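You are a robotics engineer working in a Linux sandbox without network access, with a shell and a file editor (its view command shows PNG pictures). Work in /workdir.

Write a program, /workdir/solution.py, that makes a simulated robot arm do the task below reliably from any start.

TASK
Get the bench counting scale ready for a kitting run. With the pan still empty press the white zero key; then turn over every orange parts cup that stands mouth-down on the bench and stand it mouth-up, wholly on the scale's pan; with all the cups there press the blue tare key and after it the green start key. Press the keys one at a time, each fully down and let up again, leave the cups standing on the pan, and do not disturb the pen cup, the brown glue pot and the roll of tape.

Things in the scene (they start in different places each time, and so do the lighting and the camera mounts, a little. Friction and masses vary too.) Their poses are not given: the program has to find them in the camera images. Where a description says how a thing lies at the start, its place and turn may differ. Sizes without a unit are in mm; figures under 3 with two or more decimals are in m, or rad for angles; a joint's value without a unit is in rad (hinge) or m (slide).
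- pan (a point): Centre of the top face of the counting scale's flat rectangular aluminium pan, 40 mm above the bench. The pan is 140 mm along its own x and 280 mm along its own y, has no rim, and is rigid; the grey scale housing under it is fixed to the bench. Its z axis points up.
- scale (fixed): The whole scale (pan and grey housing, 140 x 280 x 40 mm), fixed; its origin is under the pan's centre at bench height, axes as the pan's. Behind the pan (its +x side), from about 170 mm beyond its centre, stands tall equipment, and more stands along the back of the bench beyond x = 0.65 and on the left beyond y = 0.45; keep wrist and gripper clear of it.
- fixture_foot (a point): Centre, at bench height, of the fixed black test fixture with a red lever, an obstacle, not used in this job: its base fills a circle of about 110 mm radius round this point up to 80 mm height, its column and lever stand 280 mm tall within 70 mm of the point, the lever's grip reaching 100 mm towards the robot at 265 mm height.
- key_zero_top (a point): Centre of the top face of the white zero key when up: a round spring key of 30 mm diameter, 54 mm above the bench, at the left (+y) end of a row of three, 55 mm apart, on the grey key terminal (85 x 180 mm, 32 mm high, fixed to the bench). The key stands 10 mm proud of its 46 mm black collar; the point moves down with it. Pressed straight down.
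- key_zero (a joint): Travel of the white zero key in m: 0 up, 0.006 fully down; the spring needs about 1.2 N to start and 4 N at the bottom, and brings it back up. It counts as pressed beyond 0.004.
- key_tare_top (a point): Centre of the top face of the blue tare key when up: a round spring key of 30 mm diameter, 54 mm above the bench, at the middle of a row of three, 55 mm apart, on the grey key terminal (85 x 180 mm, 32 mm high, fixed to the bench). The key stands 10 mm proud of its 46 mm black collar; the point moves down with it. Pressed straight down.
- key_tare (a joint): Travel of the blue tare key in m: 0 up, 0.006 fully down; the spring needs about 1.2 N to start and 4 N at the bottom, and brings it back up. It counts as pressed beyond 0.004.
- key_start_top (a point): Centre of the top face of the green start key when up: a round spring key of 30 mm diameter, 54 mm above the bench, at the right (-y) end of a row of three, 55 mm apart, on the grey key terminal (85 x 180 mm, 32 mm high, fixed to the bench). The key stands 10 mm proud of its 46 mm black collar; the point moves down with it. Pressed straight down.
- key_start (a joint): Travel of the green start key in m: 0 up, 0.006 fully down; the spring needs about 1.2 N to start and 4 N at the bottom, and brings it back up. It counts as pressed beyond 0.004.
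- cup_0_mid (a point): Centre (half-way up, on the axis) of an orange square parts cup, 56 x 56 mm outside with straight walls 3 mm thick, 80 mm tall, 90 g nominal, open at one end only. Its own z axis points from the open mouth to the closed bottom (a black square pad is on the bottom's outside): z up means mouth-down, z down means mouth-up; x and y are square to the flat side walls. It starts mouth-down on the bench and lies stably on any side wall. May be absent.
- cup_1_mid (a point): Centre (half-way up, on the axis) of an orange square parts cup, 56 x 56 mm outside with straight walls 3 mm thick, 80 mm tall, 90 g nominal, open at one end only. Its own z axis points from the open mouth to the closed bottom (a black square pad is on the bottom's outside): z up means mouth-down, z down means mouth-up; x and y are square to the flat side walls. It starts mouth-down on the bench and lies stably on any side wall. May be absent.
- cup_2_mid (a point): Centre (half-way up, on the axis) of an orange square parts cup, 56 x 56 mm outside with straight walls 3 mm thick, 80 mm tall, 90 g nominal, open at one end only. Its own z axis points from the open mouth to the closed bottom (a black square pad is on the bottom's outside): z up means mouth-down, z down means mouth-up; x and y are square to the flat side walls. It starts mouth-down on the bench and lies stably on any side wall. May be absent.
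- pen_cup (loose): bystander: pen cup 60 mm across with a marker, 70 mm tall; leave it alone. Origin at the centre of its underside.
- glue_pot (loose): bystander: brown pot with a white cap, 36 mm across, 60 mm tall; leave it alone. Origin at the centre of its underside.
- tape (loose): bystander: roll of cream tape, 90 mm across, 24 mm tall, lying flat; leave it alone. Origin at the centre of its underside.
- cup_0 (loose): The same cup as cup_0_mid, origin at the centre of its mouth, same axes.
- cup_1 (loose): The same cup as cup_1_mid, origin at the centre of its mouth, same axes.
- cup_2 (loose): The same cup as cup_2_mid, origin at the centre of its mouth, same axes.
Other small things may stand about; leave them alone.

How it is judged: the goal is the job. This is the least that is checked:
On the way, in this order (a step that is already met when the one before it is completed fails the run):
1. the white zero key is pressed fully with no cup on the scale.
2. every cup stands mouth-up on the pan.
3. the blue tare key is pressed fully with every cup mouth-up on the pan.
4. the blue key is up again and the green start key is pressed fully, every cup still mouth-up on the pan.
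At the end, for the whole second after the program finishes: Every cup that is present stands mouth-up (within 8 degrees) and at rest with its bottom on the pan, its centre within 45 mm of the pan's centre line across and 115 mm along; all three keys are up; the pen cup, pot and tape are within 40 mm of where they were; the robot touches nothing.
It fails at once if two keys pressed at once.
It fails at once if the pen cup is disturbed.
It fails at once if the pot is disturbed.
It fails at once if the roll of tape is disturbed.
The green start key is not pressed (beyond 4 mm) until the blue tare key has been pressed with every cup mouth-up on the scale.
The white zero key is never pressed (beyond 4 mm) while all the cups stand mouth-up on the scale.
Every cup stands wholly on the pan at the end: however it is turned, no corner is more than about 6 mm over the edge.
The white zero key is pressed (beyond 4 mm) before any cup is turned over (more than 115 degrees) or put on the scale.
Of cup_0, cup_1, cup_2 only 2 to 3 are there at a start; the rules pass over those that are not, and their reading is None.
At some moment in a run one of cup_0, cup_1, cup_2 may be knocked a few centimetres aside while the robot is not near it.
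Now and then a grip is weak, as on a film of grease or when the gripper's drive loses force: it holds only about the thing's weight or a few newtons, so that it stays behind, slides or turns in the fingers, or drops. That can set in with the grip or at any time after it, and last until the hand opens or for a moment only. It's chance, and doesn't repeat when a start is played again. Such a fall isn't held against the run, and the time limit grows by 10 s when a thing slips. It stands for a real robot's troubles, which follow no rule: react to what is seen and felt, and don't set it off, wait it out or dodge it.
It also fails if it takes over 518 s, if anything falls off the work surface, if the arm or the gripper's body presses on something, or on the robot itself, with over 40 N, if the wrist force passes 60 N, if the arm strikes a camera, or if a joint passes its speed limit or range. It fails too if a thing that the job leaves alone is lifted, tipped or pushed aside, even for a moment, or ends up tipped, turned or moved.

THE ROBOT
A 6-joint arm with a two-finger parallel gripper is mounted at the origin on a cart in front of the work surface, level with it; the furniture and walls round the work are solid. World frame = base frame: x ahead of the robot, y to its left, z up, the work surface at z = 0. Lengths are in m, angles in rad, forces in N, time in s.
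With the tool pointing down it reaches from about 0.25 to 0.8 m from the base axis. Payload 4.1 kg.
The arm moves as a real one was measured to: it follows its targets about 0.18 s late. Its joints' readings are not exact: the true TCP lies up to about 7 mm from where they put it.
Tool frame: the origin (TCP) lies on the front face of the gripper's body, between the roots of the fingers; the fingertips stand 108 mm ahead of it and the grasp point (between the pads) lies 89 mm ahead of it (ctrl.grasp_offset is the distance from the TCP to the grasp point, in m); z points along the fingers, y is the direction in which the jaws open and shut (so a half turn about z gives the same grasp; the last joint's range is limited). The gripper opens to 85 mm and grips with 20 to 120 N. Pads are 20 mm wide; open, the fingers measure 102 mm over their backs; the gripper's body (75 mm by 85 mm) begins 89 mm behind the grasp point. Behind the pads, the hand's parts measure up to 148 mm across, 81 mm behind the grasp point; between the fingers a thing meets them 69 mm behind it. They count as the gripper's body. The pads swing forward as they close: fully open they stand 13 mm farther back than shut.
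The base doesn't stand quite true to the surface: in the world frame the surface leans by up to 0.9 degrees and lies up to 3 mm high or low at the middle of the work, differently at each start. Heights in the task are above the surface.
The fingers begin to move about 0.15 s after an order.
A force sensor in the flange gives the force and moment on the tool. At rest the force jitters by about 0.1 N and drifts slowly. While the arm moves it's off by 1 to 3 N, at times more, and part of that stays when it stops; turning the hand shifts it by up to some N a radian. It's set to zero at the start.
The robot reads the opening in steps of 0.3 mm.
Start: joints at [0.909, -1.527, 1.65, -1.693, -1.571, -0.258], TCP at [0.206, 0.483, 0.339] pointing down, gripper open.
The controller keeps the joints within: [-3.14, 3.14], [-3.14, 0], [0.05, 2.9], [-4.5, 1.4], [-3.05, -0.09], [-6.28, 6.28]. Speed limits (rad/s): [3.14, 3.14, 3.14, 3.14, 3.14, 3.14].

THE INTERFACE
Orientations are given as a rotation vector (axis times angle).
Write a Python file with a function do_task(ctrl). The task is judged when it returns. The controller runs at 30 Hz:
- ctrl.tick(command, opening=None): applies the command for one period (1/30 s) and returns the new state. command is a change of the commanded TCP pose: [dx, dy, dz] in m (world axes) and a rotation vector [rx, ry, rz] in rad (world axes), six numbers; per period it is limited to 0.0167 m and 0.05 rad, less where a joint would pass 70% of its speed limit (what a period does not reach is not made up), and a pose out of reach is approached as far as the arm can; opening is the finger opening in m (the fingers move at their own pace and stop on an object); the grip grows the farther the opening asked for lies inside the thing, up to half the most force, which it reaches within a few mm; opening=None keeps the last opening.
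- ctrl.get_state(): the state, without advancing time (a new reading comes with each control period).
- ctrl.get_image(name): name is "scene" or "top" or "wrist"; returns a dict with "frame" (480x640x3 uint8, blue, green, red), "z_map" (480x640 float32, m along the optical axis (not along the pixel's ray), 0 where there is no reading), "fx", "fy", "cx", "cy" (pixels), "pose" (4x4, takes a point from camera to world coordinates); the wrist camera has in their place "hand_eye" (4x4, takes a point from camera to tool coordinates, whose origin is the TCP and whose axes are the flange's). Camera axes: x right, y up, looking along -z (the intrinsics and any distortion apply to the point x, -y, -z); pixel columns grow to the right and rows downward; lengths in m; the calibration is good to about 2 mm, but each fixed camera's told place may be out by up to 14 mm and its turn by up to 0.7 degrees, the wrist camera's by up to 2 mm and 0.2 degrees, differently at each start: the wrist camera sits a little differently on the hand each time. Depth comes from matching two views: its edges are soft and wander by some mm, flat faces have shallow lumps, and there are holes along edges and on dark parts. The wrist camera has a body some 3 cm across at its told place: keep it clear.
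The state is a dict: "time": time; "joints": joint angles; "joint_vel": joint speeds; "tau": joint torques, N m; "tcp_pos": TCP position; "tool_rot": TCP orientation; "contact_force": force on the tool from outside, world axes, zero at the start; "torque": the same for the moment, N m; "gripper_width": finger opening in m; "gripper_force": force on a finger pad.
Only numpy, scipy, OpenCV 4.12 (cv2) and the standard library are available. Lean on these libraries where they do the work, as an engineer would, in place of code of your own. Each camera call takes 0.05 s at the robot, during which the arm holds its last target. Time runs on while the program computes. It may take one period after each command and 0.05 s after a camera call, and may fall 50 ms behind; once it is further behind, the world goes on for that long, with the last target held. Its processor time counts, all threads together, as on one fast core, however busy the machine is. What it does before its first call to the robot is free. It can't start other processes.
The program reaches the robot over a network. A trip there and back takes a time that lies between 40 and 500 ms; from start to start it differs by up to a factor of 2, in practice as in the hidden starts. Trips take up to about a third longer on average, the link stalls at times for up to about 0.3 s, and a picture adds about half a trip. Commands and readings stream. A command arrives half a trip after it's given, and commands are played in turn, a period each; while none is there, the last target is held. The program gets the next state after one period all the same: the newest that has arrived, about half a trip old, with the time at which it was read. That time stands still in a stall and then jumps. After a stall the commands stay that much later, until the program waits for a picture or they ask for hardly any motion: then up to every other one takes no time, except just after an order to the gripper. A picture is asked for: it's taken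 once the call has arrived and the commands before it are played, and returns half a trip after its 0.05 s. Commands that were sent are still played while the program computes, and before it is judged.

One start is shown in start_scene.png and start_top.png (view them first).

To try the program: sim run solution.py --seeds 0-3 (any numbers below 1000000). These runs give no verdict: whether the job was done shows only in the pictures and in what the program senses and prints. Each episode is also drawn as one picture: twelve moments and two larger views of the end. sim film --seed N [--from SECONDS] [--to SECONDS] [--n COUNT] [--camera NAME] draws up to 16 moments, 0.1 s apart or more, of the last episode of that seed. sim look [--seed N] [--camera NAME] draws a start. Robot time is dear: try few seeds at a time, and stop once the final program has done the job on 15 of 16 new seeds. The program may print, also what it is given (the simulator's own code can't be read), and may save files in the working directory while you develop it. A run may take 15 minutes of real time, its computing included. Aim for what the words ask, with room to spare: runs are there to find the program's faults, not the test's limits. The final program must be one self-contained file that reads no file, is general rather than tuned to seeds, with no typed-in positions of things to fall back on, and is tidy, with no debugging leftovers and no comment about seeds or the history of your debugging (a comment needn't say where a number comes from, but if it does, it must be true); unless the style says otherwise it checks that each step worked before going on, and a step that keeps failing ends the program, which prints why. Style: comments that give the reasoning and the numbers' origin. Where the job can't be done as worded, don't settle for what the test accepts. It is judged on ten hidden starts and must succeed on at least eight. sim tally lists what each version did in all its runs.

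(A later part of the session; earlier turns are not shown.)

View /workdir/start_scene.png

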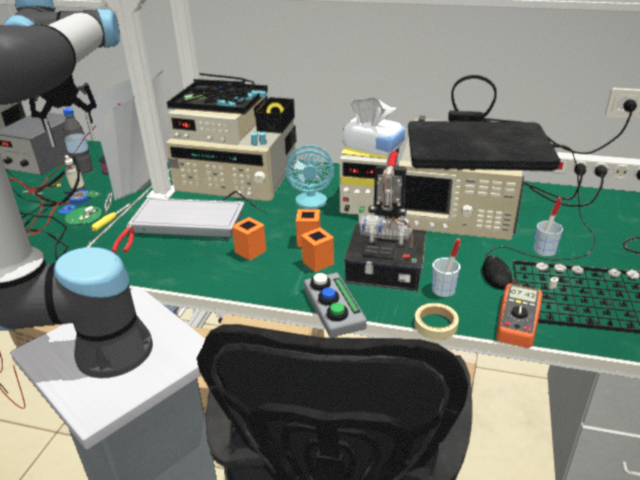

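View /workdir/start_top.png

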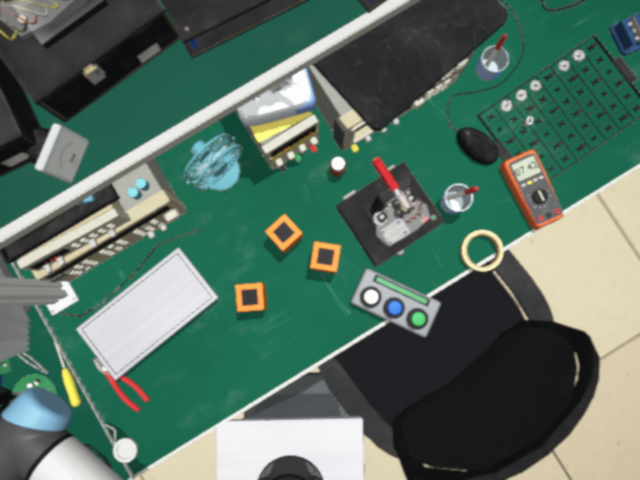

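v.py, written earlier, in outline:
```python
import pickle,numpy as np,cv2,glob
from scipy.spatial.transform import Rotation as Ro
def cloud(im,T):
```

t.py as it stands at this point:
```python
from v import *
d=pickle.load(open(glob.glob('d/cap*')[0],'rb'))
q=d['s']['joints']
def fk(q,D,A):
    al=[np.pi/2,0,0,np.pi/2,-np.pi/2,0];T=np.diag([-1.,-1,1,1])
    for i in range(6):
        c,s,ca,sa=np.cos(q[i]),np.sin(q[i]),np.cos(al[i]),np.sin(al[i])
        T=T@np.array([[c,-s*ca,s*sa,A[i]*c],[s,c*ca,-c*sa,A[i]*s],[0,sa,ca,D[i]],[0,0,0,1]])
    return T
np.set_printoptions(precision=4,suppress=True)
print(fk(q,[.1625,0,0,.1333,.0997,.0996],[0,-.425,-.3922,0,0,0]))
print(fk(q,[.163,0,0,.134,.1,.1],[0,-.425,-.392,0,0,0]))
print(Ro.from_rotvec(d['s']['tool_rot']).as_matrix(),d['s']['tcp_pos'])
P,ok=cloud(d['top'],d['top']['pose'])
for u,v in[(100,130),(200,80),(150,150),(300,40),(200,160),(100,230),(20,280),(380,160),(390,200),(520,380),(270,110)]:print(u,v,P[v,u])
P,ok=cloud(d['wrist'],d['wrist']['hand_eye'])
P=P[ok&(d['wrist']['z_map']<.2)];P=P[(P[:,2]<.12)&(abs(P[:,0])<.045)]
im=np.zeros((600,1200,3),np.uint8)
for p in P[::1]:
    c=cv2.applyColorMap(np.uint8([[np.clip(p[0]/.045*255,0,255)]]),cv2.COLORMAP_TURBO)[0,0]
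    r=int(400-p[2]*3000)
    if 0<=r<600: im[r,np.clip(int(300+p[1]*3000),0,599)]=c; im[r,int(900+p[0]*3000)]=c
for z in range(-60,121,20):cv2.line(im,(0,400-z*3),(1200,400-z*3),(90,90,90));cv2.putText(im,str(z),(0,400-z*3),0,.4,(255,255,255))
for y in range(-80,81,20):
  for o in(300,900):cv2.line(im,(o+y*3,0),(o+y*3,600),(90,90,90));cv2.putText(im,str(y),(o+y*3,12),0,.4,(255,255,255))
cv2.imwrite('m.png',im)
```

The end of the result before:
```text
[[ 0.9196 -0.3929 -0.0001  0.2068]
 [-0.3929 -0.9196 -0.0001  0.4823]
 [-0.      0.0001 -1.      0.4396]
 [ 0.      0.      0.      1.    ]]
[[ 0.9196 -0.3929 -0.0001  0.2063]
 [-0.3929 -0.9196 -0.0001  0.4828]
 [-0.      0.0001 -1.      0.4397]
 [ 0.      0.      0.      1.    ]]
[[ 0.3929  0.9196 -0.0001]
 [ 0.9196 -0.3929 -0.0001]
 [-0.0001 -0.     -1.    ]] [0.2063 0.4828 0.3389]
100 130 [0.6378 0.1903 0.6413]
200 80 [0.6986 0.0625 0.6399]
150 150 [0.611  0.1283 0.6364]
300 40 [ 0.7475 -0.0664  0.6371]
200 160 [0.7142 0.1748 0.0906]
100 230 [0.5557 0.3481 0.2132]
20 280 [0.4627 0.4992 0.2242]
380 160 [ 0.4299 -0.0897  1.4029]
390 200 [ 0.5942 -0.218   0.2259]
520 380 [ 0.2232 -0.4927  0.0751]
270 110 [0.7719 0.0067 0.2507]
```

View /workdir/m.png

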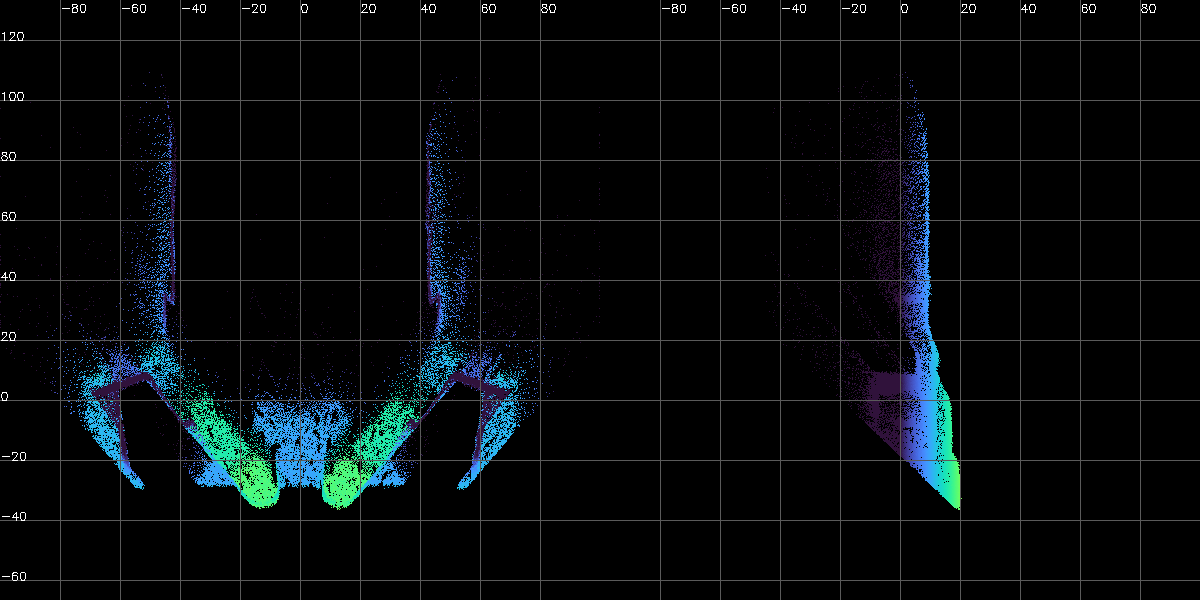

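```bash
cd /workdir; cat > ex1.py <<'E'
import pickle,numpy as np,cv2
from scipy.spatial.transform import Rotation as Ro
DOWN=np.diag([1.,-1,-1])
def frame(p):
    T=np.eye(4);T[:3,:3]=Ro.from_euler('ZYX',p[3:]).as_matrix()@DOWN;T[:3,3]=p[:3]-.089*T[:3,2];return T
def do_task(ctrl):
    np.set_printoptions(precision=4,suppress=True,linewidth=150)
    s=ctrl.get_state();R=Ro.from_rotvec(s['tool_rot']).as_matrix()
    S={'p':np.r_[s['tcp_pos']+.089*R[:,2],Ro.from_matrix(R@DOWN).as_euler('ZYX')]}
    log=[];pics=[]
    def step(p,o=None):
        A,B=frame(S['p']),frame(p);S['p']=p
        s=ctrl.tick(np.r_[B[:3,3]-A[:3,3],Ro.from_matrix(B[:3,:3]@A[:3,:3].T).as_rotvec()],o);log.append((B,s));return s
    def wait(t,o=None):
        for i in range(int(t*30)):s=step(S['p'],o)
        return s
    def move(p):
        p=np.array(p,float);a=S['p'].copy();n=int(30*max(np.linalg.norm(p[:3]-a[:3])/.15,np.linalg.norm(p[3:]-a[3:])/.6,.5))
        for u in np.linspace(0,1,n+1)[1:]:step(a+(p-a)*(3*u*u-2*u**3))
        s=wait(1.2);print('err',s['tcp_pos']-frame(p)[:3,3],(Ro.from_rotvec(s['tool_rot'])*Ro.from_matrix(frame(p)[:3,:3]).inv()).as_rotvec(),s['contact_force'],s['joints'],s['time'])
    def look():
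        im=ctrl.get_image('wrist');im['s']=wait(.1);pics.append(im)
    fixed={n:ctrl.get_image(n) for n in('top','scene')}
    move([.30,.28,.25,.5,0,0]);look()
    move([.42,.05,.25,.3,0,0]);look()
    move([.33,-.15,.25,-.3,0,0]);look()
    move([.36,-.17,.15,-1.3,0,0]);look()
    move([.36,-.05,.22,-.3,0,0])
    move([.42,.12,.15,-1.0,-.78,0]);look()
    move([.42,.12,.15,-1.0,0,0]);look()
    move([.45,.05,.15,-1.0,.78,0]);look()
    move([.41,.28,.15,.5,0,0]);look()
    wait(1.5,0.056);look()
    wait(1.5,0.0);look()
    move([.41,.28,.075,.5,0,0]);look()
    f0=wait(.3)['contact_force']
    for i in range(300):
        s=step(S['p']-[0,0,.004/30,0,0,0])
        if s['contact_force'][2]-f0[2]>3:break
    wait(1.5);k=len(log)
    move([.41,.28,.1,.5,0,0])
    for B,s in log[k-90:k:3]:print(s['time'],B[2,3],s['tcp_pos'][2],s['contact_force'])
    pickle.dump((fixed,pics,log),open('d/ex1.pkl','wb'))
E
sim run ex1.py --seeds 2; python3 -c "
import pickle,cv2,numpy as np
f,p,l=pickle.load(open('d/ex1.pkl','rb'))
im=[i['frame'] for i in p]+[f['top']['frame']]
cv2.imwrite('m.png',np.vstack([np.hstack(im[3*i:3*i+3]) for i in range(4)]))"
```

View /workdir/m.png

```text
seed 2: stopped at 47.78 s: the force at the wrist passed 60 N (47.78 s)
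  peaks (forces smoothed over 0.04 s; joint_speed as a share of its limit): {'wrist_N': 60.44, 'joint_speed': 0.46}
  printed:
    err [-0.  0.  0.] [-0. -0.  0.] [-1.1603 -0.8726  0.1724] [ 0.4183 -1.8144  1.9054 -1.6618 -1.5708 -0.0817] 4.025
    err [-0.  0.  0.] [ 0. -0. -0.] [-1.7071 -0.765   0.0457] [-0.2039 -1.7815  1.8806 -1.6699 -1.5708 -0.5039] 7.8583
    err [0. 0. 0.] [-0.  0.  0.] [-2.4323 -0.9502  0.0828] [-0.8052 -1.9434  1.9919 -1.6193 -1.5708 -0.5053] 11.425
    err [ 0. -0.  0.] [-0. -0.  0.] [-3.8983  0.3666  0.2825] [-0.7845 -1.7889  2.1489 -1.9308 -1.5708  0.5155] 15.2167
    err [ 0. -0.  0.] [ 0. -0. -0.] [-2.5814 -1.362  -0.271 ] [-0.5156 -1.9337  2.0629 -1.7    -1.5708 -0.2156] 19.0083
    err [ 0. -0.  0.] [0. 0. 0.] [-3.9362 -0.2111 -0.1258] [ 0.4344 -1.5734  2.2494 -2.3805 -2.3416  1.3801] 21.9417
    err [-0. -0. -0.] [-0.0001 -0.     -0.    ] [-3.6308 -0.242   0.0483] [-0.0335 -1.6847  2.0647 -1.9509 -1.5708  0.9665] 25.3667
    err [ 0. -0.  0.] [-0. -0. -0.] [-3.2588 -0.6291 -0.1378] [-0.4496 -1.2873  1.6815 -1.2645 -1.1941  0.4114] 28.8
    err [ 0. -0.  0.] [-0.  0. -0.] [-1.0895 -1.5551 -0.0219] [ 0.3259 -1.5354  1.9223 -1.9577 -1.5708 -0.1741] 33.725
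    err [ 0. -0.  0.] [-0. -0. -0.] [-0.924  -0.9387  0.207 ] [ 0.3259 -1.4447  2.0398 -2.166  -1.5708 -0.1741] 41.2167
seed 2 drawn, picture: /workdir/pics/film_2_2.png
1 run
Traceback (most recent call last):
  File "<string>", line 3, in <module>
    f,p,l=pickle.load(open('d/ex1.pkl','rb'))
                      ~~~~^^^^^^^^^^^^^^^^^^
FileNotFoundError: [Errno 2] No such file or directory: 'd/ex1.pkl'
```

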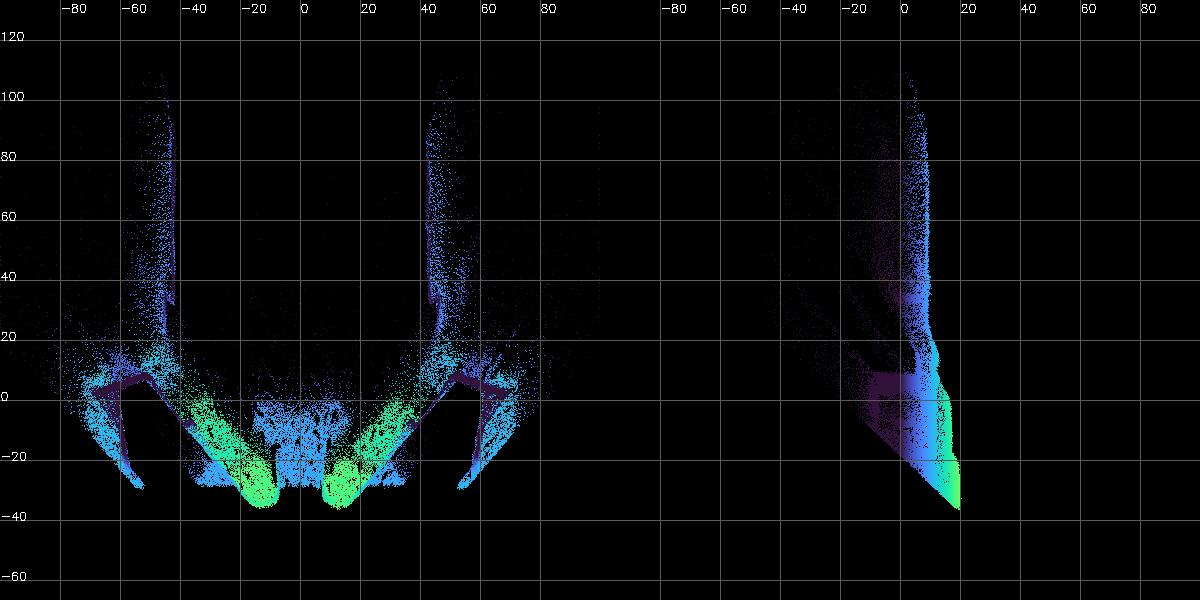

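```bash
cd /workdir; python3 - <<'E'
s=open('ex1.py').read()
i=s.index("    move([.41,.28,.075")
s=s[:i]+'''    move([.41,.28,.064,.5,0,0]);look()
    pickle.dump((fixed,pics,log),open('d/ex1.pkl','wb'))
    f0=wait(.3)['contact_force']
    for i in range(40):
        step(S['p']-[0,0,.0004,0,0,0]);s=wait(.9)
        print(s['time'],S['p'][2]-.019,s['tcp_pos'][2]-.108,s['contact_force']-f0)
        if s['contact_force'][2]-f0[2]>22:break
    move([.41,.28,.1,.5,0,0])
    pickle.dump((fixed,pics,log),open('d/ex1.pkl','wb'))
'''
open('ex1.py','w').write(s)
E
sim run ex1.py --seeds 2 | tail -32; python3 -c "
import pickle,cv2,numpy as np
f,p,l=pickle.load(open('d/ex1.pkl','rb'))
im=[i['frame'] for i in p]+[f['top']['frame']]
cv2.imwrite('m.png',np.vstack([np.hstack(im[3*i:3*i+3]) for i in range(4)]))"
```

View /workdir/m.png

```text
seed 2: ran (60.98 s)
  peaks (forces smoothed over 0.04 s; joint_speed as a share of its limit): {'wrist_N': 29.75, 'joint_speed': 0.46}
  printed:
    err [-0.  0.  0.] [-0. -0.  0.] [-1.1603 -0.8726  0.1724] [ 0.4183 -1.8144  1.9054 -1.6618 -1.5708 -0.0817] 4.025
    err [-0.  0.  0.] [ 0. -0. -0.] [-1.7071 -0.765   0.0457] [-0.2039 -1.7815  1.8806 -1.6699 -1.5708 -0.5039] 7.8583
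    err [0. 0. 0.] [-0.  0.  0.] [-2.4323 -0.9502  0.0828] [-0.8052 -1.9434  1.9919 -1.6193 -1.5708 -0.5053] 11.425
    err [ 0. -0.  0.] [-0. -0.  0.] [-3.8983  0.3666  0.2825] [-0.7845 -1.7889  2.1489 -1.9308 -1.5708  0.5155] 15.2167
    err [ 0. -0.  0.] [ 0. -0. -0.] [-2.5814 -1.362  -0.271 ] [-0.5156 -1.9337  2.0629 -1.7    -1.5708 -0.2156] 19.0083
    err [ 0. -0.  0.] [0. 0. 0.] [-3.9362 -0.2111 -0.1258] [ 0.4344 -1.5734  2.2494 -2.3805 -2.3416  1.3801] 21.9417
    err [-0. -0. -0.] [-0.0001 -0.     -0.    ] [-3.6308 -0.242   0.0483] [-0.0335 -1.6847  2.0647 -1.9509 -1.5708  0.9665] 25.3667
    err [ 0. -0.  0.] [-0. -0. -0.] [-3.2588 -0.6291 -0.1378] [-0.4496 -1.2873  1.6815 -1.2645 -1.1941  0.4114] 28.8
    err [ 0. -0.  0.] [-0.  0. -0.] [-1.0895 -1.5551 -0.0219] [ 0.3259 -1.5354  1.9223 -1.9577 -1.5708 -0.1741] 33.725
    err [ 0. -0.  0.] [-0. -0.  0.] [-0.942  -1.0263  0.302 ] [ 0.3259 -1.428   2.0544 -2.1973 -1.5708 -0.1741] 41.2917
    43.45 0.0446 0.04462144693226651 [-0.1457  0.117  -0.0518]
    44.3833 0.0442 0.04421687385416108 [ 0.0051  0.0433 -0.3284]
    45.3 0.043800000000000006 0.04381050753306666 [-0.1223  0.0745 -0.0655]
    46.25 0.04340000000000001 0.043416212255696626 [-0.1343  0.056  -0.018 ]
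    47.1833 0.04300000000000001 0.04301705262204579 [ 0.1348  0.0509 -0.4249]
    48.1083 0.04260000000000001 0.042624222066218145 [ 0.0996  0.1024 -0.165 ]
    49.05 0.042200000000000015 0.042219597630138675 [ 0.0254  0.0435 -0.223 ]
    49.9833 0.04180000000000002 0.041815111486654025 [ 0.2178  0.0649 -0.127 ]
    50.9083 0.04140000000000002 0.041421483048651606 [ 0.1231  0.1971 -0.1735]
    51.85 0.04100000000000002 0.041022250774763555 [-0.0773  0.1359 -0.3432]
    52.7833 0.040600000000000025 0.040613639355259704 [ 0.0265  0.0473 -0.3085]
    53.7 0.04020000000000003 0.04022041424186616 [-0.1588  0.0625 -0.1824]
    54.65 0.03980000000000003 0.03985163978167981 [-0.559  -0.1998  0.8962]
    55.5833 0.03940000000000003 0.03975287215671018 [-3.9138 -1.3025  8.662 ]
    56.5083 0.039000000000000035 0.039681882062312865 [-8.3015 -3.1634 17.1387]
    57.4417 0.03860000000000004 0.03961214900202405 [-12.6751  -5.331   25.8778]
    err [ 0. -0. -0.] [-0. -0. -0.] [-0.9235 -0.9803 -0.5187] [ 0.3259 -1.4793  2.0041 -2.0956 -1.5708 -0.1741] 59.1417
seed 2 drawn, picture: /workdir/pics/film_3_2.png
1 run
```

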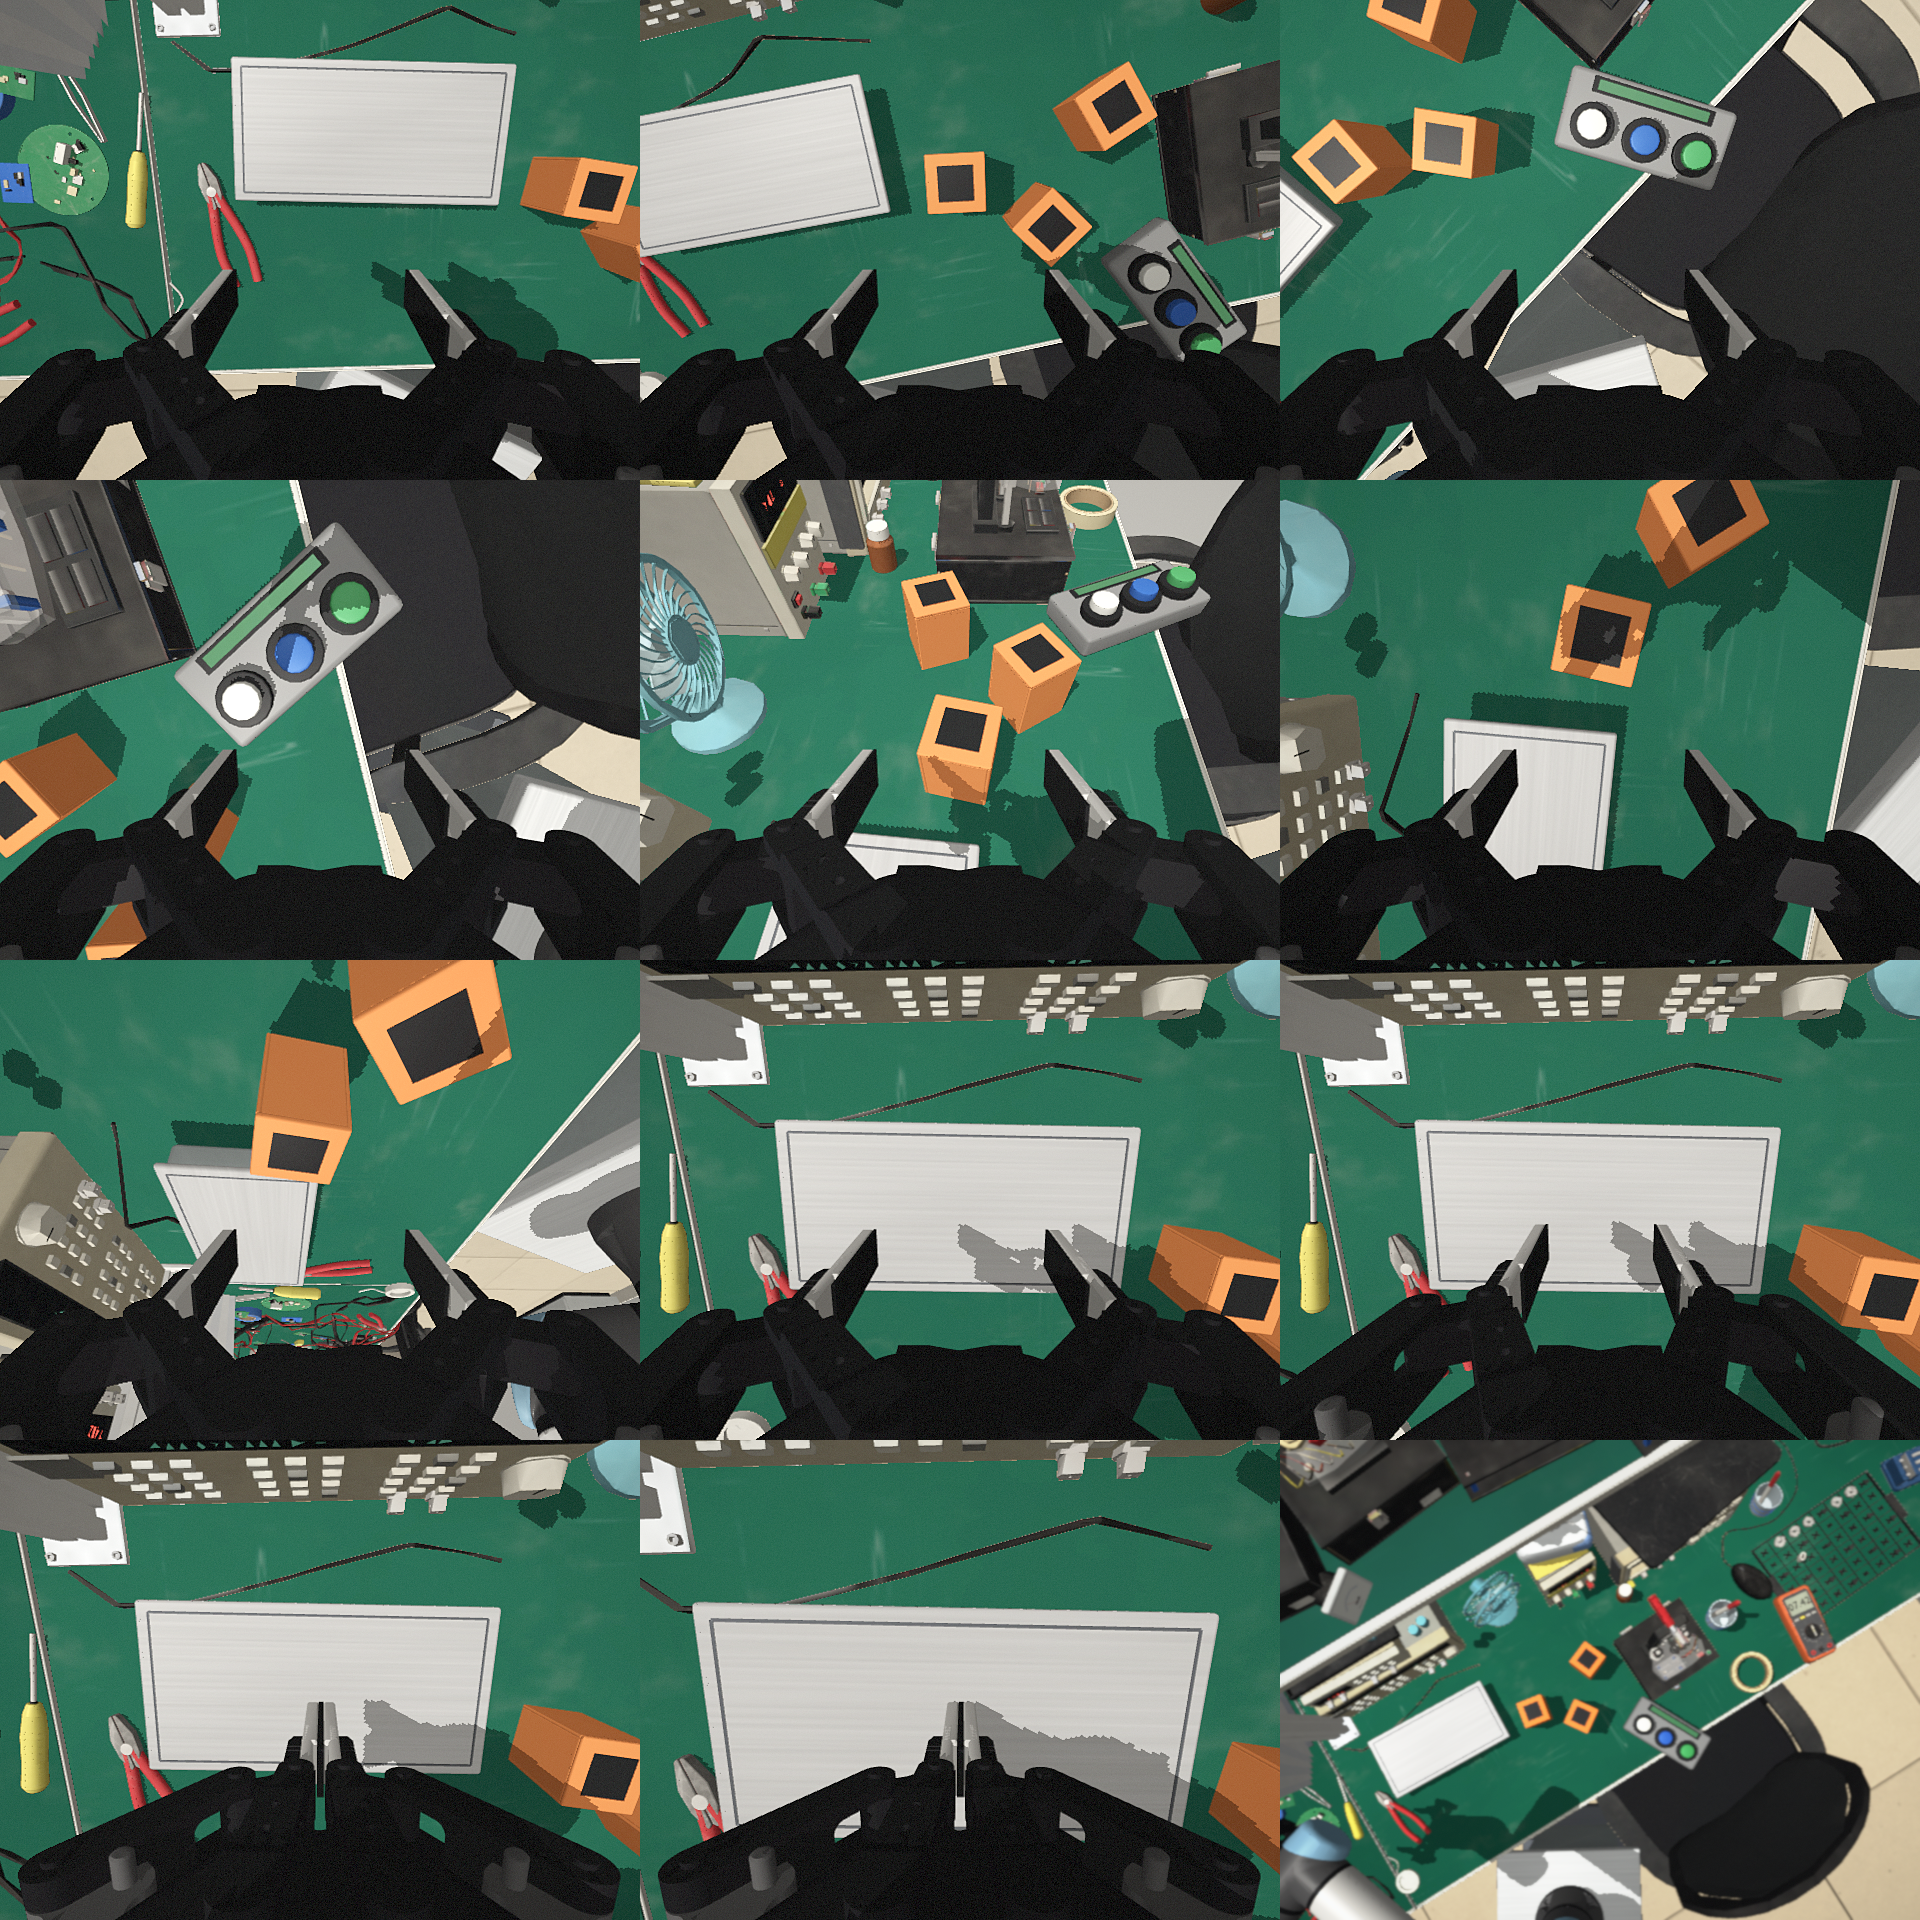

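```bash
cd /workdir; cat > t.py <<'E'
from v import *
np.set_printoptions(precision=4,suppress=True,linewidth=150)
f,p,l=pickle.load(open('d/ex1.pkl','rb'))
cl=[];vis=[]
for im in p:
    s=im['s'];T=np.eye(4);T[:3,:3]=Ro.from_rotvec(s['tool_rot']).as_matrix();T[:3,3]=s['tcp_pos']
    P,ok=cloud(im,T@im['hand_eye']);h=cv2.cvtColor(im['frame'],cv2.COLOR_BGR2HSV)
    g=ok&(h[...,0]>65)&(h[...,0]<90)&(h[...,1]>100)&(abs(P[...,2])<.015)
    def pl(Q):
        for i in range(3):
            A=np.c_[Q[:,0]-.42,Q[:,1]-.1,np.ones(len(Q))];c=np.linalg.lstsq(A,Q[:,2])[0];r=Q[:,2]-A@c;Q=Q[abs(r)<3*r.std()]
        return c,round(r.std(),5)
    pan=ok&(h[...,1]<40)&(abs(P[...,2]-.04)<.008)&(np.hypot(P[...,0]-.41,P[...,1]-.28)<.06)
    o=ok&(h[...,0]<25)&(h[...,0]>5)&(h[...,1]>100)&(h[...,2]>70)&(P[...,2]>0)
    print(pl(P[g]),np.median(P[pan][:,2]) if pan.any() else '',np.percentile(h[o],[1,50,99],axis=0).T.tolist(),s['gripper_width'])
    cl.append((P[ok&(im['z_map']>.2)],im['frame'][ok&(im['z_map']>.2)]))
    c=cv2.applyColorMap(np.clip((P[...,2]+.01)/.1*255,0,255).astype(np.uint8),cv2.COLORMAP_TURBO);c[~ok]=0
    c[cv2.Canny(im['frame'],80,160)>0]=255;vis.append(c)
a=hmap(cl[:7],res=.001,x=(.2,.7),y=(-.36,.6))
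cv2.imwrite('m.png',np.vstack([a[:,:1920] if a.shape[1]>=1920 else cv2.resize(a,(1920,500)),np.hstack(vis[1:4]),np.hstack(vis[4:7])]))
for i in range(1,9):
    h=cv2.cvtColor(cv2.imread(f'pics/look_{i}.png'),cv2.COLOR_BGR2HSV)[180:320,210:345];o=(h[...,0]<30)&(h[...,1]>100)&(h[...,2]>170)
    print(np.percentile(h[o],[1,50,99],axis=0).T.tolist())
E
python3 t.py
```

View /workdir/m.png

```text
(array([-0.0048,  0.0099, -0.001 ]), np.float64(0.001)) 0.038686555797279476 [[9.0, 12.0, 15.470000000000255], [120.53, 170.0, 187.0], [108.53, 178.0, 255.0]] 0.085536
(array([-0.0034,  0.0142, -0.0001]), np.float64(0.00092)) 0.0404319812597419 [[9.0, 14.0, 15.0], [119.0, 155.0, 184.0], [84.0, 247.0, 255.0]] 0.085536
(array([-0.0004,  0.0168,  0.0009]), np.float64(0.00091))  [[10.0, 12.0, 19.0], [118.0, 166.0, 192.0], [121.0, 164.0, 255.0]] 0.085536
(array([-0.0012,  0.0175,  0.0014]), np.float64(0.0008))  [[10.0, 12.0, 16.0], [136.0, 172.0, 189.0], [127.0, 145.0, 255.0]] 0.085536
(array([-0.0038,  0.0102, -0.0011]), np.float64(0.00089))  [[9.0, 13.0, 17.0], [129.0, 160.0, 175.27000000000044], [99.0, 216.0, 255.0]] 0.085536
(array([-0.0057,  0.0132, -0.0002]), np.float64(0.00078)) 0.03966762293712772 [[10.0, 12.0, 15.0], [139.0, 168.0, 191.0], [103.0, 178.0, 255.0]] 0.085536
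(array([-0.0061,  0.0145,  0.003 ]), np.float64(0.00087)) 0.043239011866241295 [[10.0, 13.0, 16.0], [133.0, 163.0, 177.0], [126.0, 192.0, 255.0]] 0.085536
(array([-0.0047,  0.0105,  0.    ]), np.float64(0.00081)) 0.03985390535025177 [[10.0, 12.0, 19.0], [140.0, 170.0, 191.0], [100.0, 180.0, 255.0]] 0.085536
(array([-0.0047,  0.0104,  0.    ]), np.float64(0.00082)) 0.03989035678170713 [[10.0, 12.0, 18.0], [142.0, 171.0, 191.0], [107.0, 179.0, 255.0]] 0.056052000000000005
(array([-0.0045,  0.0105,  0.    ]), np.float64(0.00081)) 0.03990126574012717 [[10.0, 12.0, 18.0], [132.0, 171.0, 190.0], [110.0, 179.0, 255.0]] 0.0
(array([-0.0047,  0.0102,  0.0004]), np.float64(0.00073)) 0.0401748944005912 [[10.0, 12.0, 14.0], [157.67000000000002, 174.0, 197.0], [107.0, 169.0, 182.0]] 0.0
[[11.0, 15.0, 17.0], [150.0, 171.0, 192.0], [174.0, 252.0, 254.0]]
[[11.0, 15.0, 17.0], [145.0, 173.0, 191.0], [173.0, 249.0, 253.0]]
[[8.0, 16.0, 20.0], [108.66, 146.0, 182.0], [176.0, 254.0, 255.0]]
[[15.0, 20.0, 22.0], [134.0, 154.0, 177.0], [172.0, 243.0, 249.0]]
[[15.0, 18.0, 19.0], [137.0, 162.0, 179.0], [173.0, 235.0, 244.0]]
[[16.0, 19.0, 20.0], [135.0, 156.0, 165.0], [171.85, 227.0, 235.0]]
[[14.0, 19.0, 22.0], [125.0, 154.0, 179.0], [172.76, 248.0, 252.0]]
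[[17.0, 20.0, 21.0], [140.28, 160.0, 175.0], [172.0, 224.0, 232.0]]
```

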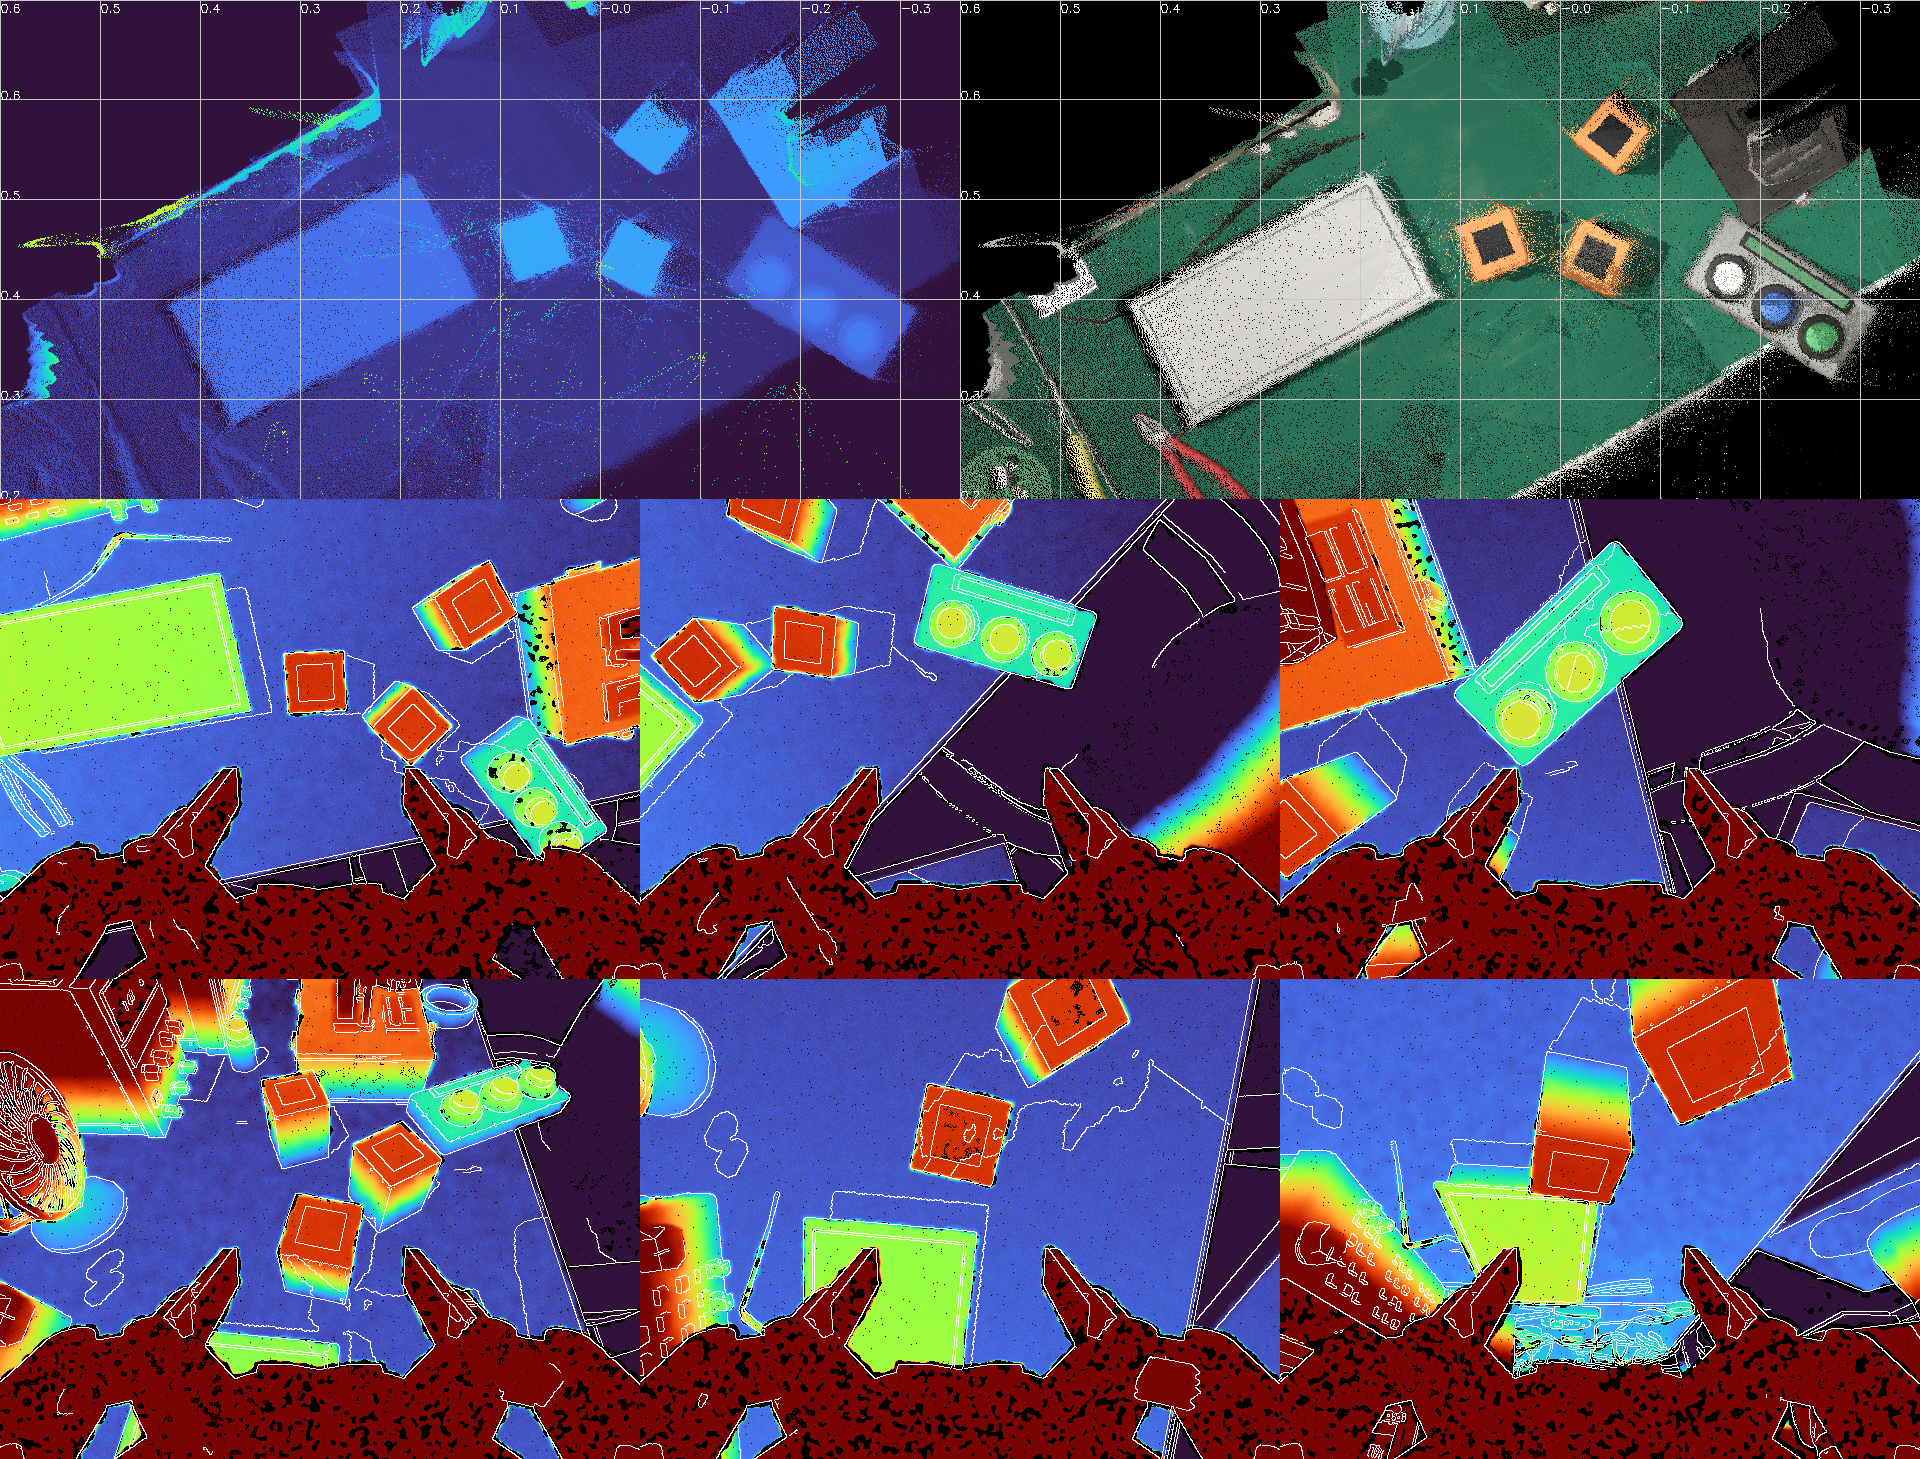

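```bash
cd /workdir; cat > solution.py <<'E'
"""Ready the counting scale: press zero, stand every cup mouth-up on the pan, press tare, start.

The hand is too thick to hold a cup level at bench height, so a cup is turned over in two
quarter turns: gripped with the hand leaning one way and laid on its side with the hand leaning
the other way, then gripped again from the mouth's side and stood on the pan. Each move is chosen
from the cups' measured poses, so a dropped or knocked cup is just another starting point.

The top camera gives the rough layout; all that is touched is measured with the wrist camera
from close by, which also takes out most of the arm's own position error.

A hand pose is (x, y, z, yaw, pitch, roll) of the grasp point. All angles zero is pointing down
with the camera on the +x side; a positive pitch leans the wrist towards the camera's side.
"""
from collections import deque, namedtuple
from itertools import product

import cv2
import numpy as np
from scipy import ndimage
from scipy.cluster.vq import kmeans2
from scipy.optimize import least_squares
from scipy.sparse.csgraph import connected_components
from scipy.spatial import cKDTree
from scipy.spatial.transform import Rotation

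# Sizes from the task description (m).
CUP = np.array([0.028, 0.028, 0.040])       # half sizes; the mouth is at -z
WALL = 0.003
PAN = np.array([0.070, 0.140, 0.020])       # half sizes of the scale
KEY_HEIGHT, KEY_PITCH, KEY_TRAVEL = 0.054, 0.055, 0.006
GRASP_OFFSET, TIP_OFFSET = 0.0889, 0.019    # TCP to grasp point, grasp point to shut fingertips
RATE = 30

OPEN = 0.074        # 9 mm of play on each side of a cup, yet slim enough between two cups
GRIP = 0.040        # far enough inside a cup for the full grip, and for a loss to show at once
STANDOFF = 0.11     # this far back along the fingers, a cup is in the middle of the wrist picture
HOVER = 0.035       # cups are carried low so that one that drops does not tumble far
MAX_TILT = np.radians(68)   # beyond this the hand's body and camera come down to the bench
SLOTS = (0.08, 0.0, -0.08)  # along the pan: 24 mm between cups and 32 mm to the ends
MAX_SETBACKS = 10

UP = np.array([0.0, 0.0, 1.0])
DOWN = np.diag([1.0, -1.0, -1.0])
CORNERS = np.array(list(product((-1, 1), repeat=3))) * CUP


class Setback(Exception):
    """A step did not work, but can be tried again after a fresh look."""


class GiveUp(Exception):
    """The job cannot be finished."""


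# ---------------------------------------------------------------------------------- geometry

def wrap(angle):
    return (angle + np.pi) % (2 * np.pi) - np.pi


def transform(rot, pos):
    T = np.zeros(np.shape(pos)[:-1] + (4, 4))
    T[..., :3, :3], T[..., :3, 3], T[..., 3, 3] = rot, pos, 1
    return T


def to_world(T, points):
    return points @ T[:3, :3].T + T[:3, 3]


def to_local(T, points):
    return (points - T[:3, 3]) @ T[:3, :3]


def box_distance(T, half, points):
    d = np.abs(to_local(T, points)) - half
    return np.linalg.norm(np.maximum(d, 0), axis=-1) + np.minimum(d.max(-1), 0)


def segment_distance(points, a, b):
    """Distances of points (N, S, 3) from the segments a-b (N, 3)."""
    p, ab = points - a[:, None], (b - a)[:, None]
    t = np.clip((p * ab).sum(-1) / (ab * ab).sum(-1), 0, 1)
    return np.linalg.norm(p - t[..., None] * ab, axis=-1)


def hand_frame(pose):
    return transform(Rotation.from_euler("ZYX", pose[..., 3:]).as_matrix() @ DOWN, pose[..., :3])


def hand_pose(T):
    angles = Rotation.from_matrix(T[..., :3, :3] @ DOWN).as_euler("ZYX")
    return np.concatenate([T[..., :3, 3], angles], -1)


def backed(pose, distance):
    """The pose drawn back along the fingers."""
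    out = pose.copy()
    out[..., :3] -= distance * hand_frame(pose)[..., :3, 2]
    return out


def raised(pose, height):
    return pose + np.array([0, 0, height, 0, 0, 0])


def nearest_turn(pose, reference):
    """The same pose, its yaw counted within half a turn of the reference's."""
    out = pose.copy()
    out[3] = reference[3] + wrap(pose[3] - reference[3])
    return out


def lowest(cup):
    corners = to_world(cup, CORNERS)
    return corners[corners[:, 2].argmin()]


# ------------------------------------------------------------------------------- robot model

# UR5e link lengths and the flange-to-TCP distance; they reproduce the reported TCP pose.
SHOULDER, UPPER, FORE, WRIST_SIDE, WRIST, FLANGE_TO_TCP = 0.163, 0.425, 0.392, 0.134, 0.1, 0.1008
JOINT_LOW = np.array([-3.14, -3.14, 0.05, -4.5, -3.05]) + 0.15
JOINT_HIGH = np.array([3.14, 0.0, 2.9, 1.4, -0.09]) - 0.15
Posture = namedtuple("Posture", "joints ok links")


def posture(poses):
    """Inverse kinematics on the branch the arm starts in, and its links as capsules."""
    T = hand_frame(poses)
    x, y, z = T[:, :3, 0], T[:, :3, 1], T[:, :3, 2]
    centre = poses[:, :3] - (GRASP_OFFSET + FLANGE_TO_TCP + WRIST) * z
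    radius = np.hypot(centre[:, 0], centre[:, 1])
    q1 = np.arctan2(centre[:, 1], centre[:, 0]) - np.arcsin(np.minimum(WRIST_SIDE / radius, 1))
    out = np.c_[np.cos(q1), np.sin(q1), 0 * q1]
    side = np.cross(UP, out)
    q5 = -np.arccos(np.clip((z * side).sum(1), -1, 1))
    axis5 = np.cross(z, side)
    axis5 /= np.linalg.norm(axis5, axis=1, keepdims=True) + 1e-12
    wrist = centre - WRIST * axis5 - WRIST_SIDE * side
    r, h = (wrist * out).sum(1), wrist[:, 2] - SHOULDER
    cos3 = (r * r + h * h - UPPER ** 2 - FORE ** 2) / (2 * UPPER * FORE)
    q3 = np.arccos(np.clip(cos3, -1, 1))
    q2 = -np.arctan2(h, r) - np.arctan2(FORE * np.sin(q3), UPPER + FORE * np.cos(q3))
    q4 = np.arctan2(-axis5[:, 2], (axis5 * out).sum(1)) - np.pi / 2 - q2 - q3
    q6 = np.arctan2(-(axis5 * y).sum(1), (axis5 * x).sum(1))
    q6 = q1 - poses[:, 3] + wrap(q6 - q1 + poses[:, 3])
    q = np.c_[q1, q2, q3, q4, q5, q6]
    # The bound on the radius keeps the wrist away from the singularity over the base.
    ok = (radius > 0.22) & ((q[:, :5] > JOINT_LOW) & (q[:, :5] < JOINT_HIGH)).all(1)
    shoulder = SHOULDER * UP + 0 * out
    elbow = shoulder + UPPER * (np.cos(q2)[:, None] * out - np.sin(q2)[:, None] * UP)
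    links = {"base": (0 * shoulder, shoulder, 0.08),
             "upper": (shoulder + 0.138 * side, elbow + 0.138 * side, 0.06),
             "fore": (elbow, wrist, 0.05),
             "wrist1": (wrist - 0.015 * side, wrist + WRIST_SIDE * side, 0.042),
             "wrist2": (centre - 0.12 * axis5, centre, 0.042),
             "wrist3": (centre - 0.02 * z, centre + 0.07 * z, 0.042)}
    return Posture(q, ok, links)


def hand_spheres(opening):
    """Spheres (x, y, z, radius) round the fingers and round the rest, in the hand's frame.

    The sizes are the description's and those of the hand as the wrist camera sees it. The radii
    include a margin: 3 mm for the fingers, which are placed by sight, about 8 mm for the rest.
    """
    half = opening / 2
    tip = TIP_OFFSET - 0.013 * (opening / 0.085) ** 2.7     # 13 mm back when fully open
    fingers = [(x, s * (half + 0.003), tip - z, 0.009)
               for x in (-0.006, 0.006) for s in (-1, 1) for z in np.linspace(0.004, 0.07, 8)]
    knuckles = [(0, s * y, z, 0.024) for s in (-1, 1)
                for y, z in ((half + 0.002, tip - 0.085), (half + 0.018, tip - 0.094), (0.05, -0.11))]
    body = [(0, 0, z, 0.054) for z in (-0.12, -0.15, -0.18)]
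    camera = [(0.066, 0, -0.17, 0.032)]
    return np.array(fingers), np.array(knuckles + body + camera)


# -------------------------------------------------------------------------------- perception

class View:
    """A picture with its pixels' places in the world."""

    def __init__(self, image, pose):
        self.pose, self.depth = pose, image["z_map"]
        self.focal = np.array([image["fx"], -image["fy"]])
        self.centre = np.array([image["cx"], image["cy"]])
        self.hsv = cv2.cvtColor(cv2.GaussianBlur(image["frame"], (3, 3), 0), cv2.COLOR_BGR2HSV)
        pixels = np.indices(self.depth.shape, np.float32)[::-1].transpose(1, 2, 0)
        self.points = pose[:3, 3] + self.rays(pixels) * self.depth[..., None]
        # Soft depth edges leave points hanging in the air. They, and little else, lie on slopes
        # of more than 3.5 (74 degrees) to the picture plane.
        box = np.ones((3, 3), np.uint8)
        step = cv2.dilate(self.depth, box) - cv2.erode(self.depth, box)
        self.solid = (self.depth > 0) & (step < 7 * self.depth / self.focal[0])
        # Hue ranges are those measured in the pictures, widened for the changing light.
        self.orange = self.colour(6, 26, 90, 40)
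        self.green = self.colour(55, 95, 80, 20)
        self.blue = self.colour(98, 125, 110, 40)
        self.grey = (self.hsv[..., 1] < 70) & (self.hsv[..., 2] > 60)

    def colour(self, hue_low, hue_high, saturation, value):
        return cv2.inRange(self.hsv, (hue_low, saturation, value), (hue_high, 255, 255)) > 0

    def rays(self, pixels):
        """World directions of the pixels, scaled to unit depth."""
        xy = (pixels - self.centre) / self.focal
        return xy @ self.pose[:3, :2].T - self.pose[:3, 2]

    def project(self, points):
        p = to_local(self.pose, points)
        return p[..., :2] / np.maximum(-p[..., 2:], 0.01) * self.focal + self.centre

    def blobs(self, mask, least):
        """Pixel masks of the connected parts that have at least so many pixels, largest first."""
        _, labels, stats, _ = cv2.connectedComponentsWithStats(mask.astype(np.uint8))
        areas = stats[1:, cv2.CC_STAT_AREA]
        return [labels == i + 1 for i in np.argsort(-areas) if areas[i] >= least]


def morph(mask, operation, size):
    return cv2.morphologyEx(mask.astype(np.uint8), operation, np.ones((size, size), np.uint8)) > 0


def height(bench, points):
    """Height above the plane z = a x + b y + c."""
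    return points[..., 2] - points[..., :2] @ bench[:2] - bench[2]


def fit_bench(views):
    # The bench is green, and no farther from z = 0 than the top camera's errors allow.
    p = np.vstack([v.points[v.green & v.solid & (np.abs(v.points[..., 2]) < 0.04)][::23]
                   for v in views])
    if len(p) < 200:
        raise GiveUp("the bench is not in view")
    return least_squares(lambda plane: height(plane, p), np.zeros(3), loss="cauchy", f_scale=0.002).x


def find_pan(view, bench, tolerance):
    """Frame at the middle of the scale: a grey face of the pan's height and size."""
    mask = view.grey & (view.depth > 0) & (np.abs(height(bench, view.points) - 2 * PAN[2]) < tolerance)
    for blob in view.blobs(morph(morph(mask, cv2.MORPH_CLOSE, 3), cv2.MORPH_OPEN, 5), 2000):
        p = view.points[blob & mask]
        centre, size, angle = cv2.minAreaRect(p[:, :2].astype(np.float32))
        if np.abs(np.sort(size) - 2 * PAN[:2]).max() < 0.02:
            yaw = np.radians(angle if size[0] < size[1] else angle + 90)
            if np.dot(centre, [np.cos(yaw), np.sin(yaw)]) < 0:      # its +x is away from the robot
                yaw += np.pi
            return transform(Rotation.from_euler("z", yaw).as_matrix(),
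                             np.r_[centre, np.median(p[:, 2]) - PAN[2]])
    return None


def find_blue_key(view, bench):
    """Rough top of the blue key: the blue patch at key height that is most nearly 30 mm across."""
    mask = view.blue & (view.depth > 0) & (np.abs(height(bench, view.points) - KEY_HEIGHT) < 0.018)
    found = []
    for blob in view.blobs(morph(mask, cv2.MORPH_CLOSE, 3), 40):
        p = view.points[blob & mask]
        centre, radius = cv2.minEnclosingCircle(p[:, :2].astype(np.float32))
        if abs(radius - 0.015) < 0.008 and np.hypot(*centre) < 0.8:
            found.append((abs(radius - 0.015), *centre, np.percentile(p[:, 2], 70)))
    return np.array(min(found)[1:]) if found else None


def find_keys(view, bench):
    """Top centres of the three keys in a wrist picture, provided that all three are up."""
    rough = find_blue_key(view, bench)
    if rough is None:
        return None
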